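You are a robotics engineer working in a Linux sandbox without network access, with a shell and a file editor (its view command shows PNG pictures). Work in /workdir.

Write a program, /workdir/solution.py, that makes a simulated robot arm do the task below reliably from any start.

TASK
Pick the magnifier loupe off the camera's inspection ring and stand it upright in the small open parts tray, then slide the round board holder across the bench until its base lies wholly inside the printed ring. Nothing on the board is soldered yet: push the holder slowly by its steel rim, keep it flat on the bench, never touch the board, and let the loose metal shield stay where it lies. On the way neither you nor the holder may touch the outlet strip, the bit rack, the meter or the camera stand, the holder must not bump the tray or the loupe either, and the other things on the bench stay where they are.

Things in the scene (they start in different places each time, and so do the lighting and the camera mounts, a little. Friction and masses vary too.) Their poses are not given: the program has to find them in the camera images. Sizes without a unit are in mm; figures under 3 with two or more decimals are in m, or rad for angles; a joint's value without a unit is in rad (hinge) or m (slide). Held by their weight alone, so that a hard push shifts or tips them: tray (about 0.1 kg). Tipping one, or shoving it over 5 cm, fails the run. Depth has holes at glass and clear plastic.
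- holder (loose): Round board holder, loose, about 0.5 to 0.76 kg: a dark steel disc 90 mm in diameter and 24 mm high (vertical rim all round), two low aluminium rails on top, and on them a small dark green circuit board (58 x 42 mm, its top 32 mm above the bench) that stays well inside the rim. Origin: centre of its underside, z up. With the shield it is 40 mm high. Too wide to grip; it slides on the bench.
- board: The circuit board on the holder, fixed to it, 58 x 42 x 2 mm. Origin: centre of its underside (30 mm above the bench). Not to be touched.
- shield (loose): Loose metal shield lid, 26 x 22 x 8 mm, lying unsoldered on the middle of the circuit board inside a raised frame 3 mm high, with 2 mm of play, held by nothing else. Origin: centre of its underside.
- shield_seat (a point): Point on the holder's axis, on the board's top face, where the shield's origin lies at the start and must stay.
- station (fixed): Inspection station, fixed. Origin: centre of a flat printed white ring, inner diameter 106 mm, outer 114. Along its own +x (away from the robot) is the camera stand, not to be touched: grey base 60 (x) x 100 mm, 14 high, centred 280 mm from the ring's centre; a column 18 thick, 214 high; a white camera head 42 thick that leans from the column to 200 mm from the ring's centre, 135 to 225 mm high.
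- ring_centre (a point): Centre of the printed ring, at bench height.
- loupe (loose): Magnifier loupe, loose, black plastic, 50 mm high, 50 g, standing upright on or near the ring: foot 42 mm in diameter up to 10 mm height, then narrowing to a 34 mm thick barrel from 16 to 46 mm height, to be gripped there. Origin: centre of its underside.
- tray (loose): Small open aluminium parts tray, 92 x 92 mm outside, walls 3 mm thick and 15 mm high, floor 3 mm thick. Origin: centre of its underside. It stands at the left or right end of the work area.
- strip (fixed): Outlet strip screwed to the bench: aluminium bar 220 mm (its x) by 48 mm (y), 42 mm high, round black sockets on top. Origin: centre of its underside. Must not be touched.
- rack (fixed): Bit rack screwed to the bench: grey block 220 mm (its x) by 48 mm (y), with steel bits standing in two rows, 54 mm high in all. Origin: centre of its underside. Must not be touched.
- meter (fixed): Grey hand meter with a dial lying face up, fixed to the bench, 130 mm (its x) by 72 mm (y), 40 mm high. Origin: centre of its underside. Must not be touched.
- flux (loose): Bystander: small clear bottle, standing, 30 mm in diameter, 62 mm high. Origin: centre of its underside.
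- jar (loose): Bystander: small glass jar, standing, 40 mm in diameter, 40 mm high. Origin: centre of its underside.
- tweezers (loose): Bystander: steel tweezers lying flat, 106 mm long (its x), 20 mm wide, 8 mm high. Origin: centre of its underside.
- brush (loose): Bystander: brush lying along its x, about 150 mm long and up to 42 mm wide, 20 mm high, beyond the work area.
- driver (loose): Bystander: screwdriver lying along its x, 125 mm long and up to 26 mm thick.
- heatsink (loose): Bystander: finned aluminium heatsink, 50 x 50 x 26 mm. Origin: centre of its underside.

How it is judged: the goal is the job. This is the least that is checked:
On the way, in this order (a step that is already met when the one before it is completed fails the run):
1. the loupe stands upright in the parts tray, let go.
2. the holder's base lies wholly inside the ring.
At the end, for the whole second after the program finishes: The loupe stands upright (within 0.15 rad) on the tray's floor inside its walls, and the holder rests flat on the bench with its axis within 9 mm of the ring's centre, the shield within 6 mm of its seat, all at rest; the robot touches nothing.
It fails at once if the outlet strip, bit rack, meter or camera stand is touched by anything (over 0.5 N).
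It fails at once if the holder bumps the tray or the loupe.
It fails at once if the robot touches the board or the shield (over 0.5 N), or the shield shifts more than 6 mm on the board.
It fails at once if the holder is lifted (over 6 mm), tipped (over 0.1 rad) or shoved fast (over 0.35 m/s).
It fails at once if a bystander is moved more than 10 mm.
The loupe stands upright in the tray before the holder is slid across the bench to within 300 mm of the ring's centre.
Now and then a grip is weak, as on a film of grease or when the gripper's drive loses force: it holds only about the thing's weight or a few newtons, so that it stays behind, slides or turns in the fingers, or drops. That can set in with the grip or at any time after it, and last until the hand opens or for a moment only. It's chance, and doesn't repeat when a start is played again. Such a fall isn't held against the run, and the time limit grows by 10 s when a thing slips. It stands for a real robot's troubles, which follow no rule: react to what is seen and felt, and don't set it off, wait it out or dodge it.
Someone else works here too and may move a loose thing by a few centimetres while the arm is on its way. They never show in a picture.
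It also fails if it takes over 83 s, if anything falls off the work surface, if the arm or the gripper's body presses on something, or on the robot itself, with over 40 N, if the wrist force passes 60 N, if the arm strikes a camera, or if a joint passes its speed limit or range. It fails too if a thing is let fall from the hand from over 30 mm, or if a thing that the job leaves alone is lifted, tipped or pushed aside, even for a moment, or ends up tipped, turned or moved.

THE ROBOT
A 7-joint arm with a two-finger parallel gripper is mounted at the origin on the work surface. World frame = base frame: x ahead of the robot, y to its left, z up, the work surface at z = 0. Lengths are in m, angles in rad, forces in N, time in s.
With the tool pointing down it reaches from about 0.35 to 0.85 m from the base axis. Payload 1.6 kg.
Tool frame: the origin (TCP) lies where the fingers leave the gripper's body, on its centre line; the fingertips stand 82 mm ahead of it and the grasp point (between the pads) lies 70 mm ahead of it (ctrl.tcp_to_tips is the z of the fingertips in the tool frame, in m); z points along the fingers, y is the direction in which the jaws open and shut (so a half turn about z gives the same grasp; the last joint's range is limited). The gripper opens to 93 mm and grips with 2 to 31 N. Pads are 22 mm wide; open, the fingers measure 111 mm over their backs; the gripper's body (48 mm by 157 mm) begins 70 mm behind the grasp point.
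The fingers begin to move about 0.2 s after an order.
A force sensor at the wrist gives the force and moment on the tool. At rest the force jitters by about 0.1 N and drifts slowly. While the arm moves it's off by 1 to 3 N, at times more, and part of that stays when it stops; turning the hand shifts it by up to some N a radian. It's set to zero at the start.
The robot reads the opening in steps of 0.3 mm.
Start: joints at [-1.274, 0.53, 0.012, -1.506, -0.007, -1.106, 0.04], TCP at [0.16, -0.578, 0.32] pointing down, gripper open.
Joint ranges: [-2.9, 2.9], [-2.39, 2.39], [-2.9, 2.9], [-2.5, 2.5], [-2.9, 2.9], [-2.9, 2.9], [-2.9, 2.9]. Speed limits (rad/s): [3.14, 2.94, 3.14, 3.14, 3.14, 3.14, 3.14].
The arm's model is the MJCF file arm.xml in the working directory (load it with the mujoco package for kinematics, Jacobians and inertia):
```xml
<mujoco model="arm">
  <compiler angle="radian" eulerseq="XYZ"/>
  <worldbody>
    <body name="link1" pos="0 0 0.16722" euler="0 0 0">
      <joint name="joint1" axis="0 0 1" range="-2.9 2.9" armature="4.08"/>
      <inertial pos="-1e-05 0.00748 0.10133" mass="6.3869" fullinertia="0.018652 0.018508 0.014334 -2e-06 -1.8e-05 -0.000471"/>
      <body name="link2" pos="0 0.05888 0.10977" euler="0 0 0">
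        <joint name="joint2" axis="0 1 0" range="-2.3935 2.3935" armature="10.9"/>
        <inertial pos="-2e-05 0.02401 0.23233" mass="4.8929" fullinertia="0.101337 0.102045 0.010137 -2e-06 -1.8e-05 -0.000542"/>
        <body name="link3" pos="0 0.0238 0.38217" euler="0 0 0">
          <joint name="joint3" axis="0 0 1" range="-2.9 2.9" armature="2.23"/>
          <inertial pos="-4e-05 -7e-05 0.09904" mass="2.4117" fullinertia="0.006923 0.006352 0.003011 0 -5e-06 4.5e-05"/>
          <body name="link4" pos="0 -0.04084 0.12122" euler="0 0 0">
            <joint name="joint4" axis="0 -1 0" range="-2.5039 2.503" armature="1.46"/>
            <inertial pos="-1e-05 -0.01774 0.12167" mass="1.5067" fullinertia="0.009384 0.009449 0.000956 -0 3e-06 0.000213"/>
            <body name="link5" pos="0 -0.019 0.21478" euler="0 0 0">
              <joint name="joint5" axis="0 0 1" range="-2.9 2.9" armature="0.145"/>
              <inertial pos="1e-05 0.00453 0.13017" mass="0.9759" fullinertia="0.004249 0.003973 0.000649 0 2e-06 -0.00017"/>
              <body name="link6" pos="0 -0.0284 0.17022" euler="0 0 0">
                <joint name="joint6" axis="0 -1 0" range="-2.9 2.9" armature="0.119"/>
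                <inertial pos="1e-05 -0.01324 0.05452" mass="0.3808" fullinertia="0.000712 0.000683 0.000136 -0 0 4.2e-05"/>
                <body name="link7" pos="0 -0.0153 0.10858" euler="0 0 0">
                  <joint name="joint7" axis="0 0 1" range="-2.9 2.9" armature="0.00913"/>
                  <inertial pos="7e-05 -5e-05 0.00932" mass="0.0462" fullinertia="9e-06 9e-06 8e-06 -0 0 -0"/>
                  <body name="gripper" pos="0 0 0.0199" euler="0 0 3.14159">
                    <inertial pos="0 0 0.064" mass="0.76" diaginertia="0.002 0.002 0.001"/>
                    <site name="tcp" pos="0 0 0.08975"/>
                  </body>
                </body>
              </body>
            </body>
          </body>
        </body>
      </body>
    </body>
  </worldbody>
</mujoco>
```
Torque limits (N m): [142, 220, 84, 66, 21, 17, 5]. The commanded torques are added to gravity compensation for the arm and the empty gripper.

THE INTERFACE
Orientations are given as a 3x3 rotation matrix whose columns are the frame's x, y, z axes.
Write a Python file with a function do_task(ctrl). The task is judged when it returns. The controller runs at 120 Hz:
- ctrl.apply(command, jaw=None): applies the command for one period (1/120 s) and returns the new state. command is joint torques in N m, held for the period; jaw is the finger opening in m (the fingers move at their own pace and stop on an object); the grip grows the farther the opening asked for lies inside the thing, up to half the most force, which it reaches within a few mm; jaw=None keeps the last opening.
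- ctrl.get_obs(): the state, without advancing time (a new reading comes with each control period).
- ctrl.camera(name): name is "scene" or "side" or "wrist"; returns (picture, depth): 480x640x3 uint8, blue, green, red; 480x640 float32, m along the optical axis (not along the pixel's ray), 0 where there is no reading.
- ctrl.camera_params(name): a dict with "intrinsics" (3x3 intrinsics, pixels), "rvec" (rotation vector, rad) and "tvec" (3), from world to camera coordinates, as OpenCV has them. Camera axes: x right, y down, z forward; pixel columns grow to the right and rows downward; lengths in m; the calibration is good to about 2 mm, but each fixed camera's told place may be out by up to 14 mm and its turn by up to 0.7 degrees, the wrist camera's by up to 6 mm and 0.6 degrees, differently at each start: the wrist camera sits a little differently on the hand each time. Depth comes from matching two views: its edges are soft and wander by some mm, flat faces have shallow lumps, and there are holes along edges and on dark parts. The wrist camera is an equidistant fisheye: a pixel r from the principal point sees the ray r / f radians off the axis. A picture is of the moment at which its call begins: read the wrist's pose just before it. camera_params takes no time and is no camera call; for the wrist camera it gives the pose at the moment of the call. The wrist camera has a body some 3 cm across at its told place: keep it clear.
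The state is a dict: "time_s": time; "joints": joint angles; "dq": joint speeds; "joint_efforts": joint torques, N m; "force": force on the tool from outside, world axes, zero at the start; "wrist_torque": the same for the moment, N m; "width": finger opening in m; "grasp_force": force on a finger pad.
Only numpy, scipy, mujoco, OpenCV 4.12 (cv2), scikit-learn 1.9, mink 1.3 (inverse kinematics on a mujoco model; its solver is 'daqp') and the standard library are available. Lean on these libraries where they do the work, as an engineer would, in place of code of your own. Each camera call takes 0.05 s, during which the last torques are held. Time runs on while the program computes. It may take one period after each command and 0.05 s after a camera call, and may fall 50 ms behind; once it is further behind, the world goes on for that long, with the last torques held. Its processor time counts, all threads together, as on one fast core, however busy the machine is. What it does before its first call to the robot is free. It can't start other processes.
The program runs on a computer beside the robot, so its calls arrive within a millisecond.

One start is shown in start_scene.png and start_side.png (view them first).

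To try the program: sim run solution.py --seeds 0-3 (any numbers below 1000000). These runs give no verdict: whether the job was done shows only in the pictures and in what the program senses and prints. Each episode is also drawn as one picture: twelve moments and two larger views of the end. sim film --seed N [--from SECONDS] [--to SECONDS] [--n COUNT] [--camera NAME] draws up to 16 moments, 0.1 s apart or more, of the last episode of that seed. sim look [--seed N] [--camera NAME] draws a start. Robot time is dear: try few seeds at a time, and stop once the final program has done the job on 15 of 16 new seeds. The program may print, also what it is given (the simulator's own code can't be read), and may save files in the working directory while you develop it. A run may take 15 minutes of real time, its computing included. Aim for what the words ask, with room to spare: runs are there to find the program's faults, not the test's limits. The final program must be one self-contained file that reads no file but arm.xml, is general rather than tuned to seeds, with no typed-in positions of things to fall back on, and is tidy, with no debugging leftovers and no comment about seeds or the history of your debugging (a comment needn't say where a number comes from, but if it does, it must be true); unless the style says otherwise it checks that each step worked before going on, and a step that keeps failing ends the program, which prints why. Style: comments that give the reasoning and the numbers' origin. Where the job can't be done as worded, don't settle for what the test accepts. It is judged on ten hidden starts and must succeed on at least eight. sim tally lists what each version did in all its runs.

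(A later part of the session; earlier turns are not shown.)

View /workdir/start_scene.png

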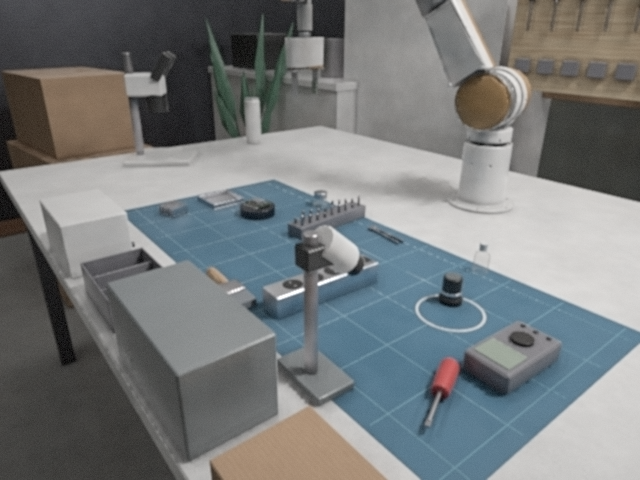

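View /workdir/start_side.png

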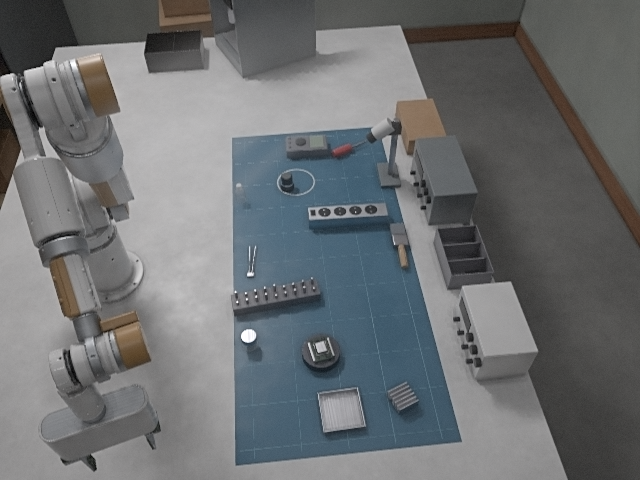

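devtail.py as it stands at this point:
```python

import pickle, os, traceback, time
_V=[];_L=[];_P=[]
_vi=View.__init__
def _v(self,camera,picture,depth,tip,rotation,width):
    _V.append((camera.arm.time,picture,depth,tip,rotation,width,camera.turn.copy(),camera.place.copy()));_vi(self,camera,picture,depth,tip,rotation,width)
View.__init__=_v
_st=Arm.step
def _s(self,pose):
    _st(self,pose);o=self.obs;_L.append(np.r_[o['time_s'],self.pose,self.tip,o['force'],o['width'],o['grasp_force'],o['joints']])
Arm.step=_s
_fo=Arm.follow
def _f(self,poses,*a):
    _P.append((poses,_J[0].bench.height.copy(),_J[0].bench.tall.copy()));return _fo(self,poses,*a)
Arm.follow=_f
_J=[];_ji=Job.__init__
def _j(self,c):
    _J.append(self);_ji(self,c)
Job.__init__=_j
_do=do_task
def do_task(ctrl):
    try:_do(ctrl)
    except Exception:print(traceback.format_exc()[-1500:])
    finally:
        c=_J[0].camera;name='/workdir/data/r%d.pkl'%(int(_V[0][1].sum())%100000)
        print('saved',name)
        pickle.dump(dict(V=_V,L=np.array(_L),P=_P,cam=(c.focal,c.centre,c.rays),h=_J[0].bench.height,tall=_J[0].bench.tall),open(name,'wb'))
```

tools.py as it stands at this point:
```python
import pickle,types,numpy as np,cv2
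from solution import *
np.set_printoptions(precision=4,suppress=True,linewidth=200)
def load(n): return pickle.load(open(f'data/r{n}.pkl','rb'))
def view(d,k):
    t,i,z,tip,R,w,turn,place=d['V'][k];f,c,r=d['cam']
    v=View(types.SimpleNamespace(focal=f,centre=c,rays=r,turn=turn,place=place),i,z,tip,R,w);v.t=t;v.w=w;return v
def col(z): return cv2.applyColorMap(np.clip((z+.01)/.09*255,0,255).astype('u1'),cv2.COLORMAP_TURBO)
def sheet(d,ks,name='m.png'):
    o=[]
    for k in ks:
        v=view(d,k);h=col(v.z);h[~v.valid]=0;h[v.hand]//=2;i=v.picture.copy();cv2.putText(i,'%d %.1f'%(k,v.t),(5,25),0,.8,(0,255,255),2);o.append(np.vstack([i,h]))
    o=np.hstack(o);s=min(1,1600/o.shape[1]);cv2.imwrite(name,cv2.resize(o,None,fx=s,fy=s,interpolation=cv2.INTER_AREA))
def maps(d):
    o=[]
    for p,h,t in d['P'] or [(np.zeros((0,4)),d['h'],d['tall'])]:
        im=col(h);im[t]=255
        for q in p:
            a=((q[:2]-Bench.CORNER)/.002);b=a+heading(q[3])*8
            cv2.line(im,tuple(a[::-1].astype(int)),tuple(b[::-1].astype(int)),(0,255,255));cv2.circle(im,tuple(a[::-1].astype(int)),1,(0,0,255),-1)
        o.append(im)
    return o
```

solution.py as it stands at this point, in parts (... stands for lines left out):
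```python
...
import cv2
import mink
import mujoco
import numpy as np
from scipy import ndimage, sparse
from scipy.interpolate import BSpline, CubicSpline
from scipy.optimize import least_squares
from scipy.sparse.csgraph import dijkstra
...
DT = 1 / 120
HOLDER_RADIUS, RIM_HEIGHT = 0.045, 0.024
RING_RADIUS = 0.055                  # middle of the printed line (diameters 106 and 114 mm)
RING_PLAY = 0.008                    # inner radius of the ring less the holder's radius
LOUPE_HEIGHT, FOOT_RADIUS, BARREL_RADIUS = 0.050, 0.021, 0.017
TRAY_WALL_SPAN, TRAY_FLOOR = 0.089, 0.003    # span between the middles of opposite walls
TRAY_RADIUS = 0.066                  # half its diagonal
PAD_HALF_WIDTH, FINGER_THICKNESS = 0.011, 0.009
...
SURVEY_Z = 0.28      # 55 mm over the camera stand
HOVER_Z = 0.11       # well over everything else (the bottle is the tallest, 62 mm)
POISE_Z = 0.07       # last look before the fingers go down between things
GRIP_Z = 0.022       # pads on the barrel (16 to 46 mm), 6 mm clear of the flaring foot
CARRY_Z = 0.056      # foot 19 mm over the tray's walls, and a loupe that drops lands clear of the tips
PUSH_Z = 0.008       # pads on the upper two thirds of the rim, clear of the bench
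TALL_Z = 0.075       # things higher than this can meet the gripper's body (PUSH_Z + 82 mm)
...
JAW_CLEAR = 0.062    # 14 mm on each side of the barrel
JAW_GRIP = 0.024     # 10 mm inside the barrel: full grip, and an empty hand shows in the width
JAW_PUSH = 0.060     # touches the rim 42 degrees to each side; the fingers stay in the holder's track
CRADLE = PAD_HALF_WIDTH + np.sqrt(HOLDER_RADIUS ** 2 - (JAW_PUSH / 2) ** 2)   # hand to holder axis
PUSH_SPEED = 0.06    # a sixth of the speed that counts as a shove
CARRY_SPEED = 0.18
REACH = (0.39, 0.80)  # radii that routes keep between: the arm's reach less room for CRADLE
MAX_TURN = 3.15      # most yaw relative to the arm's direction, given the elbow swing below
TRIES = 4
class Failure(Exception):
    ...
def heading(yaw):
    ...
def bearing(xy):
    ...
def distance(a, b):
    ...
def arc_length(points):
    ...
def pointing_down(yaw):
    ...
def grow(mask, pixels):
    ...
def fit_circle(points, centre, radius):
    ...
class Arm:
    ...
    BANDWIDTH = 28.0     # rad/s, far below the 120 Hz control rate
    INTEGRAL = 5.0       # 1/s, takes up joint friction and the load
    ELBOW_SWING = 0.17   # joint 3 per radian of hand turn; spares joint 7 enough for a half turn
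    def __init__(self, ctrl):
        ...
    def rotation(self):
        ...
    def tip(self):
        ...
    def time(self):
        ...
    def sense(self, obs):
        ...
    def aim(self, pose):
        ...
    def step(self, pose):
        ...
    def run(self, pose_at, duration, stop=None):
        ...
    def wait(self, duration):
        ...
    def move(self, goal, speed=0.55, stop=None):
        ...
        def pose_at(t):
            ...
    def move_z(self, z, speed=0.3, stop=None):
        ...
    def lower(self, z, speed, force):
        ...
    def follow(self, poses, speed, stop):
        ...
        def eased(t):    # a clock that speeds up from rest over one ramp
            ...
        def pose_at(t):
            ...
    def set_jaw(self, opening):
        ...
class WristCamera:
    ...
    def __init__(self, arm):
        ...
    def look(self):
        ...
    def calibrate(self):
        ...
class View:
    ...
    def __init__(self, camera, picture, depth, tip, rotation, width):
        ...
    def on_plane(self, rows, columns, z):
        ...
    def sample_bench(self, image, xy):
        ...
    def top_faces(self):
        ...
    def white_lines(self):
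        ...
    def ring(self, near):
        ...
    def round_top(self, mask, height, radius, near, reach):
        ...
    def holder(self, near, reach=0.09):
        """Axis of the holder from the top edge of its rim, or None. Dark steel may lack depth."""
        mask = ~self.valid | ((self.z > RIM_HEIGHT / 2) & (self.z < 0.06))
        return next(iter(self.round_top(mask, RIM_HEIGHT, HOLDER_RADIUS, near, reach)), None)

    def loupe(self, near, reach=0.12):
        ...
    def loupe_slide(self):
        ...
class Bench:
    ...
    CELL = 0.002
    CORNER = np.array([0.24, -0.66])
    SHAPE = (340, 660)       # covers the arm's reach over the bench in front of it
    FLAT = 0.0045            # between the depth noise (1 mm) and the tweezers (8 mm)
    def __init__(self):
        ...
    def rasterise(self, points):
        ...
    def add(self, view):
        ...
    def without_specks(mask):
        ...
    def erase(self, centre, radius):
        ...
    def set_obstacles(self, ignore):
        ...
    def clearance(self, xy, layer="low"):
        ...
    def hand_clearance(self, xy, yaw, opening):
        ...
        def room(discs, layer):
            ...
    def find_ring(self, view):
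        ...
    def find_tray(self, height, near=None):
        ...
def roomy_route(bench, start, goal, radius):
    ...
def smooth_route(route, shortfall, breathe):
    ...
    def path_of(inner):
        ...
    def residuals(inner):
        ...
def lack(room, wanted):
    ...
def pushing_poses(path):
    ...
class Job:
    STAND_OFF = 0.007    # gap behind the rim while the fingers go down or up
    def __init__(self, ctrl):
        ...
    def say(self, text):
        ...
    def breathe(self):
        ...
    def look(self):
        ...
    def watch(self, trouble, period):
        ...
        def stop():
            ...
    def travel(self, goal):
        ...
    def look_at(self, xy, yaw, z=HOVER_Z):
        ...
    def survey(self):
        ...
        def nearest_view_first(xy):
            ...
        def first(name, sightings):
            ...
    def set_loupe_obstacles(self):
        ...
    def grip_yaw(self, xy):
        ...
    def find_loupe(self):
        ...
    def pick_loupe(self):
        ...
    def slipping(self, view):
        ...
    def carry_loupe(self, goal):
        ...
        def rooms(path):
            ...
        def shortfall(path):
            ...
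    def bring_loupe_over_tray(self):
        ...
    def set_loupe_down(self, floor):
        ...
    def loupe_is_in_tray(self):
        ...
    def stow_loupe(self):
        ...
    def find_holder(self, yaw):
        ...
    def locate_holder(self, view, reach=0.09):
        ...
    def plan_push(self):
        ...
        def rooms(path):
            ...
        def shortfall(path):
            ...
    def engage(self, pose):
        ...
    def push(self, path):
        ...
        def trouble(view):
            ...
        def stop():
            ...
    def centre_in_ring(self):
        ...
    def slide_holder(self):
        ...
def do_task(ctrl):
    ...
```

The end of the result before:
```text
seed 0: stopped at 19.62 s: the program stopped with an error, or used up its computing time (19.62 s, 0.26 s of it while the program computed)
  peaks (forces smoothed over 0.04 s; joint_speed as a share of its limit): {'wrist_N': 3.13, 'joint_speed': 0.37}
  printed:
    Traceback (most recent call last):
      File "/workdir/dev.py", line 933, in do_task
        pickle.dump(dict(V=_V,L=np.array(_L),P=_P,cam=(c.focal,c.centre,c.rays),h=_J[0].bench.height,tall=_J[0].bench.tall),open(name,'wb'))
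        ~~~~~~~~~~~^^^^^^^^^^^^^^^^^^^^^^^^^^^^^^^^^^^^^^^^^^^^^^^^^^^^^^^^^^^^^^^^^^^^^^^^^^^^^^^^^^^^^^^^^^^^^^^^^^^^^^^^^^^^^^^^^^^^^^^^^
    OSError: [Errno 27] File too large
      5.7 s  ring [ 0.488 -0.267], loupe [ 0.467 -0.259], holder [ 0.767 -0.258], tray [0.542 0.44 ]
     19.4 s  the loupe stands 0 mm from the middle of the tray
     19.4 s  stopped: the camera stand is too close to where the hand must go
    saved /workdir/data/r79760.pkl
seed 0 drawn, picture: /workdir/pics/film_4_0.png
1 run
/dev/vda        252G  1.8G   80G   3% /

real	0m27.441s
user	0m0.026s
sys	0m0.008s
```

```bash
cd /workdir; ls -la data; rm data/r79760.pkl; python - <<'E'
s=open('solution.py').read()
s=s.replace('''        return next(iter(self.round_top(mask, RIM_HEIGHT, HOLDER_RADIUS, near, reach)), None)
''','''        points = self.points[::2, ::2][self.scene[::2, ::2]]
        for centre in self.round_top(mask, RIM_HEIGHT, HOLDER_RADIUS, near, reach):
            # It must have the holder's steps: the shield at 40 mm in the middle, the rim around it.
            radius = distance(points[:, :2], centre)
            middle, rim = points[radius < 0.012, 2], points[np.abs(radius - 0.038) < 0.004, 2]
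            if all(len(part) > 5 and abs(np.median(part) - height) < 0.005
                   for part, height in ((middle, 0.040), (rim, RIM_HEIGHT))):
                return centre
        return None
''')
open('solution.py','w').write(s)
s=open('devtail.py').read()
s=s.replace("        pickle.dump(dict(V=_V,","""        for k,v in enumerate(_V):pickle.dump(v,open(name+'.%d'%k,'wb'))
        pickle.dump(dict(V=len(_V),""")
open('devtail.py','w').write(s)
s=open('tools.py').read()
s=s.replace("def load(n): return pickle.load(open(f'data/r{n}.pkl','rb'))","""def load(n):
    d=pickle.load(open(f'data/r{n}.pkl','rb'));d['V']=[pickle.load(open(f'data/r{n}.pkl.{k}','rb')) for k in range(d['V'])];return d""")
open('tools.py','w').write(s)
E
cat solution.py devtail.py > dev.py; time sim run dev.py --seeds 0-0
```

```text
total 93344
drwxr-xr-x 2 agent agent     4096 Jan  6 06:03 .
drwxr-xr-x 4 agent agent     4096 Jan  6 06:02 ..
-rw-r--r-- 1 agent agent 67108864 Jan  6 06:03 r79760.pkl
-rw-r--r-- 1 agent agent  6453700 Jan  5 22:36 start0.pkl
-rw-r--r-- 1 agent agent 11004818 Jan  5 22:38 sv0.pkl
-rw-r--r-- 1 agent agent 11004818 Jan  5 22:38 sv1.pkl
seed 0: ran (43.27 s, 0.37 s of it while the program computed)
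  peaks (forces smoothed over 0.04 s; joint_speed as a share of its limit): {'wrist_N': 3.13, 'joint_speed': 0.55}
  printed:
      5.7 s  ring [ 0.488 -0.267], loupe [ 0.467 -0.259], holder [0.556 0.296], tray [0.542 0.44 ]
     19.4 s  the loupe stands 0 mm from the middle of the tray
     22.6 s  pushing 0.760 m, least room 17 mm
     41.7 s  the holder stands 0.8 mm from the ring's centre
     41.7 s  done
    saved /workdir/data/r79760.pkl
seed 0 drawn, picture: /workdir/pics/film_5_0.png
1 run

real	0m55.932s
user	0m0.035s
sys	0m0.005s
```

View /workdir/pics/film_5_0.png

```bash
cd /workdir; cat > b.py <<'E'
from tools import *
import sys,time
d=load(sys.argv[1]);L=d['L']
for k in range(len(d['V'])):
    t0=time.process_time();v=view(d,k);r=L[np.searchsorted(L[:,0],v.t)-1];s=''
    if .02<v.w<.04: s=('slide',v.loupe_slide())
    if v.tip[2]<.012:
        h=v.holder(v.tip[:2]+CRADLE*v.rotation[:2,0]);s=None if h is None else (h-v.tip[:2])@v.rotation[:2,:2]*1e3
    print(k,'%.2f'%v.t,v.tip.round(3),r[8:11].round(1),r[11:13],'q7 %.2f'%r[-1],s,'%.0fms'%((time.process_time()-t0)*1e3))
print(CRADLE,np.abs(L[:,1:4]-L[:,5:8]).max(0))
n=len(d['V']);sheet(d,[7,9,n-2,n-1],'m0.png');cv2.imwrite('m.png',np.hstack(maps(d)))
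E
python b.py 79760
```

View /workdir/m0.png

View /workdir/m.png

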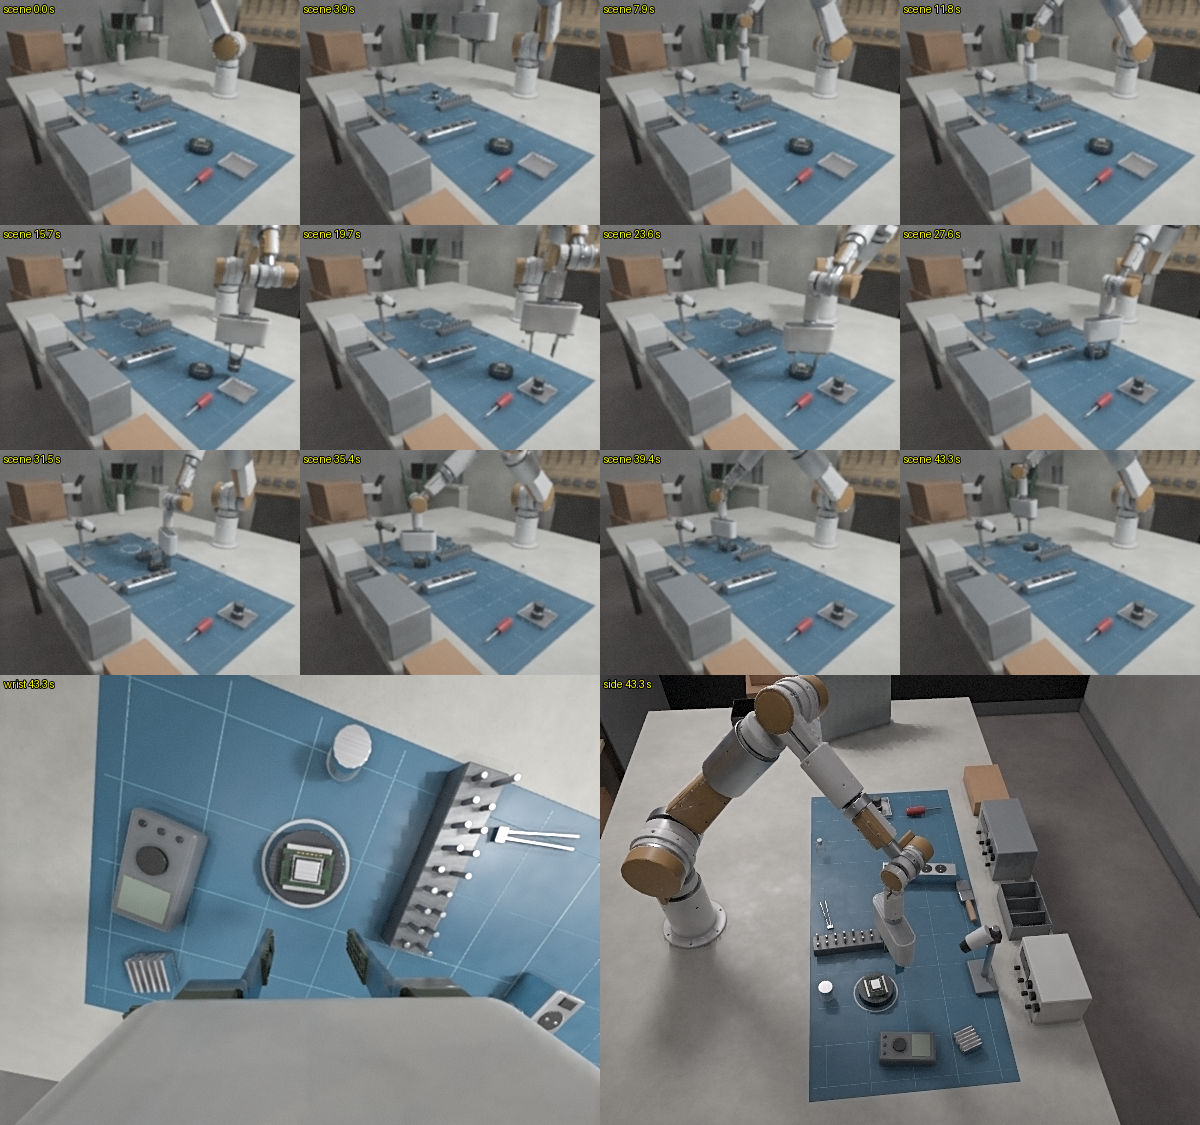

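```text
0 0.20 [ 0.159 -0.578  0.238] [-0.1  0.  -0.1] [0.0933 0.    ] q7 0.04  23ms
1 0.30 [ 0.16  -0.578  0.238] [-0.  -0.4 -0.1] [0.0933 0.    ] q7 0.04  14ms
2 1.91 [ 0.54 -0.39  0.28] [-0.5  0.  -0.5] [0.0039 0.    ] q7 -0.55  5ms
3 3.00 [ 0.54 -0.13  0.28] [-0.7 -0.3 -0.2] [0.0039 0.    ] q7 -0.18  3ms
4 4.10 [0.54 0.13 0.28] [-0.9  0.1 -0.1] [0.0039 0.    ] q7 0.27  4ms
5 5.20 [0.54 0.39 0.28] [-0.7 -0.5  0. ] [0.0039 0.    ] q7 0.62  3ms
6 8.06 [ 0.424 -0.235  0.11 ] [-0.2  0.3 -0. ] [0.0621 0.    ] q7 0.04  4ms
7 8.65 [ 0.452 -0.25   0.07 ] [-0.5 -0.  -0.1] [0.0621 0.    ] q7 0.04  3ms
8 10.84 [ 0.465 -0.257  0.056] [-0.8  0.1 -0.3] [ 0.0335 15.4999] q7 0.04 ('slide', np.float32(0.00149226)) 12ms
9 11.40 [ 0.473 -0.252  0.056] [-0.9 -0.2 -0.6] [ 0.0335 15.5002] q7 0.04 ('slide', np.float32(0.001471797)) 8ms
10 11.71 [ 0.51  -0.225  0.056] [-0.9 -0.5 -0.2] [ 0.0335 15.4996] q7 0.04 ('slide', np.float32(0.0015385784)) 9ms
11 12.01 [ 0.553 -0.192  0.056] [-0.4 -0.7 -1.4] [ 0.0335 15.4996] q7 0.04 ('slide', np.float32(0.0015638191)) 10ms
12 12.32 [ 0.595 -0.155  0.056] [-0.4 -0.4 -0.5] [ 0.0335 15.5001] q7 0.04 ('slide', np.float32(0.001520887)) 9ms
13 12.62 [ 0.617 -0.106  0.056] [-0.8  0.4  0.1] [ 0.0335 15.4998] q7 0.04 ('slide', np.float32(0.0014747847)) 8ms
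14 12.93 [ 0.602 -0.056  0.056] [-0.9 -0.5 -1.1] [ 0.0335 15.4999] q7 0.04 ('slide', np.float32(0.0015069433)) 10ms
15 13.23 [ 0.567 -0.012  0.056] [-0.5 -0.5 -0.5] [ 0.0335 15.4995] q7 0.03 ('slide', np.float32(0.0015119277)) 11ms
16 13.53 [0.528 0.025 0.056] [-1.1  0.7 -0.8] [ 0.0335 15.5   ] q7 0.03 ('slide', np.float32(0.0014572162)) 9ms
17 13.84 [0.491 0.067 0.056] [-1.5 -1.3 -0.4] [ 0.0335 15.5   ] q7 0.03 ('slide', np.float32(0.001445435)) 10ms
18 14.14 [0.466 0.114 0.056] [-1.  -0.3 -0.7] [ 0.0335 15.4999] q7 0.07 ('slide', np.float32(0.001486145)) 8ms
19 14.44 [0.451 0.166 0.056] [-0.9 -0.4 -1.6] [ 0.0335 15.5002] q7 0.11 ('slide', np.float32(0.0014742762)) 9ms
20 14.75 [0.444 0.221 0.056] [-0.9 -0.6 -0.6] [ 0.0335 15.5   ] q7 0.14 ('slide', np.float32(0.0014160424)) 11ms
21 15.05 [0.444 0.275 0.056] [-1.6 -0.4 -0.5] [ 0.0335 15.4998] q7 0.16 ('slide', np.float32(0.0014974438)) 9ms
22 15.36 [0.454 0.329 0.056] [-0.9 -1.  -1.6] [ 0.0335 15.5   ] q7 0.16 ('slide', np.float32(0.0014874358)) 10ms
23 15.66 [0.48  0.377 0.056] [-0.3 -1.7 -1.1] [ 0.0335 15.4997] q7 0.12 ('slide', np.float32(0.001501048)) 10ms
24 15.97 [0.517 0.417 0.056] [-0.6 -0.2 -0.9] [ 0.0335 15.5001] q7 0.07 ('slide', np.float32(0.0015744437)) 10ms
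25 16.27 [0.54  0.438 0.056] [-0.6 -0.6 -0.5] [ 0.0335 15.5001] q7 0.03 ('slide', np.float32(0.001483975)) 9ms
26 16.56 [0.542 0.44  0.056] [-1.1 -0.4 -0.5] [ 0.0335 15.4998] q7 0.03 ('slide', np.float32(0.0015256424)) 10ms
27 16.61 [0.542 0.44  0.056] [-1.1 -0.6 -0.6] [ 0.0335 15.5001] q7 0.03 ('slide', np.float32(0.0015414655)) 10ms
28 19.32 [0.503 0.409 0.11 ] [-0.9 -0.2 -0.2] [0.0621 0.    ] q7 0.03  3ms
29 22.32 [0.589 0.334 0.11 ] [0.2 0.2 0. ] [0.06 0.  ] q7 2.55  3ms
30 23.23 [0.59  0.336 0.05 ] [-0.3  0.4 -0.4] [0.06 0.  ] q7 2.54  3ms
31 25.33 [0.58  0.326 0.008] [ 0.7  0.9 -0.1] [0.06   0.3612] q7 2.48 [44.6525 -0.3112] 14ms
32 25.73 [0.564 0.31  0.008] [0.3 0.8 0.2] [0.06   0.3613] q7 2.43 [44.6873 -0.3427] 11ms
33 26.13 [0.546 0.293 0.008] [1.6 0.3 0.1] [0.06   0.3613] q7 2.36 [44.6429 -0.2705] 11ms
34 26.53 [0.529 0.277 0.008] [ 1.   1.3 -0.5] [0.06   0.3651] q7 2.28 [44.646  -0.3474] 14ms
35 26.93 [0.512 0.26  0.008] [ 0.6  1.4 -0. ] [0.06   0.3844] q7 2.17 [44.6297 -0.3265] 13ms
36 27.33 [0.495 0.243 0.008] [ 1.3  1.4 -0.7] [0.06  0.361] q7 2.04 [44.7211 -0.3419] 16ms
37 27.73 [0.479 0.225 0.008] [ 0.1  0.9 -0.8] [0.06   0.3423] q7 1.89 [44.6155 -0.3371] 13ms
38 28.13 [0.465 0.205 0.008] [ 0.4  1.7 -0.1] [0.06   0.3727] q7 1.73 [44.6328 -0.3345] 14ms
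39 28.53 [0.453 0.184 0.008] [-0.1  0.5 -0.5] [0.06   0.4326] q7 1.55 [44.5833 -0.3119] 13ms
40 28.93 [0.444 0.162 0.008] [ 0.4  1.1 -0.2] [0.06   0.4076] q7 1.36 [44.6078 -0.3136] 12ms
41 29.33 [0.437 0.139 0.008] [0.2 0.7 0.5] [0.06   0.4229] q7 1.15 [44.5672 -0.2539] 13ms
42 29.73 [0.433 0.116 0.008] [-0.9  1.4 -0.8] [0.06   0.4354] q7 0.93 [44.6097 -0.2956] 12ms
43 30.13 [0.435 0.091 0.008] [-1.3  1.   0.6] [0.06   0.4904] q7 0.71 [44.5329 -0.2875] 13ms
44 30.53 [0.444 0.069 0.008] [-1.5  0.3  1.1] [0.06   0.5848] q7 0.55 [44.5454 -0.3292] 13ms
45 30.93 [0.46  0.052 0.008] [-1.5  0.3  0. ] [0.06   0.5229] q7 0.46 [44.5377 -0.3482] 12ms
46 31.33 [0.48  0.039 0.008] [-1.3  0.3  0. ] [0.06   0.5396] q7 0.41 [44.5397 -0.3112] 14ms
47 31.73 [0.503 0.03  0.008] [-1.9  0.7  0.4] [0.06   0.5252] q7 0.41 [44.5117 -0.3196] 14ms
48 32.13 [0.526 0.024 0.008] [-1.5  0.8 -0. ] [0.06   0.5173] q7 0.49 [44.5049 -0.309 ] 13ms
49 32.53 [0.549 0.018 0.008] [-1.5  0.6  0.5] [0.06   0.5448] q7 0.61 [44.5123 -0.328 ] 13ms
50 32.93 [0.572 0.011 0.008] [-1.5  0.6  0.2] [0.06   0.5448] q7 0.73 [44.5155 -0.2718] 13ms
51 33.33 [0.594 0.001 0.008] [-0.1  0.9  0.2] [0.06   0.5415] q7 0.86 [44.5346 -0.3012] 14ms
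52 33.73 [ 0.613 -0.012  0.008] [-1.4  1.3  0.2] [0.06   0.5154] q7 1.00 [44.5333 -0.3053] 13ms
53 34.13 [ 0.633 -0.025  0.008] [-0.5  1.   0.7] [0.06   0.5082] q7 1.22 [44.6445 -0.292 ] 12ms
54 34.53 [ 0.652 -0.041  0.008] [-0.2  1.9  0.7] [0.06  0.502] q7 1.48 [44.5947 -0.2758] 11ms
55 34.93 [ 0.666 -0.062  0.008] [0.3 1.4 0.2] [0.06   0.5346] q7 1.73 [44.5679 -0.309 ] 12ms
56 35.33 [ 0.667 -0.085  0.008] [0.6 0.6 0.5] [0.06   0.5398] q7 1.86 [44.5597 -0.2335] 11ms
57 35.73 [ 0.655 -0.105  0.008] [1.  0.9 0.8] [0.06   0.5816] q7 1.88 [44.5713 -0.3291] 14ms
58 36.13 [ 0.639 -0.123  0.008] [1.1 0.6 1.4] [0.06   0.6206] q7 1.82 [44.5484 -0.2962] 14ms
59 36.53 [ 0.622 -0.14   0.008] [2.  0.4 1. ] [0.06   0.6412] q7 1.76 [44.5361 -0.2926] 12ms
60 36.93 [ 0.607 -0.16   0.008] [1.4 1.2 0.6] [0.06   0.6061] q7 1.72 [44.5999 -0.2829] 14ms
61 37.33 [ 0.594 -0.18   0.008] [1.4 0.7 1.2] [0.06   0.6183] q7 1.72 [44.528  -0.2937] 13ms
62 37.73 [ 0.584 -0.202  0.008] [1.2 0.1 0.7] [0.06   0.5708] q7 1.82 [44.5759 -0.2793] 13ms
63 38.13 [ 0.573 -0.224  0.008] [ 0.9 -0.3  1. ] [0.06   0.5838] q7 1.97 [44.5226 -0.3049] 13ms
64 38.53 [ 0.557 -0.241  0.008] [ 1.5 -0.   0.7] [0.06   0.6069] q7 2.05 [44.5988 -0.2709] 14ms
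65 38.93 [ 0.544 -0.248  0.008] [ 1.5  0.1 -0.2] [0.06   0.5437] q7 2.04 [44.5958 -0.2339] 14ms
66 39.20 [ 0.544 -0.248  0.008] [ 0.8  0.5 -0.3] [0.06   0.3522] q7 2.03 [44.6987 -0.2297] 16ms
67 41.61 [ 0.535 -0.25   0.11 ] [ 0.5 -0.1 -0.1] [0.06 0.  ] q7 2.13  6ms
0.04454101966249685 [0.0009 0.0008 0.0006]
```

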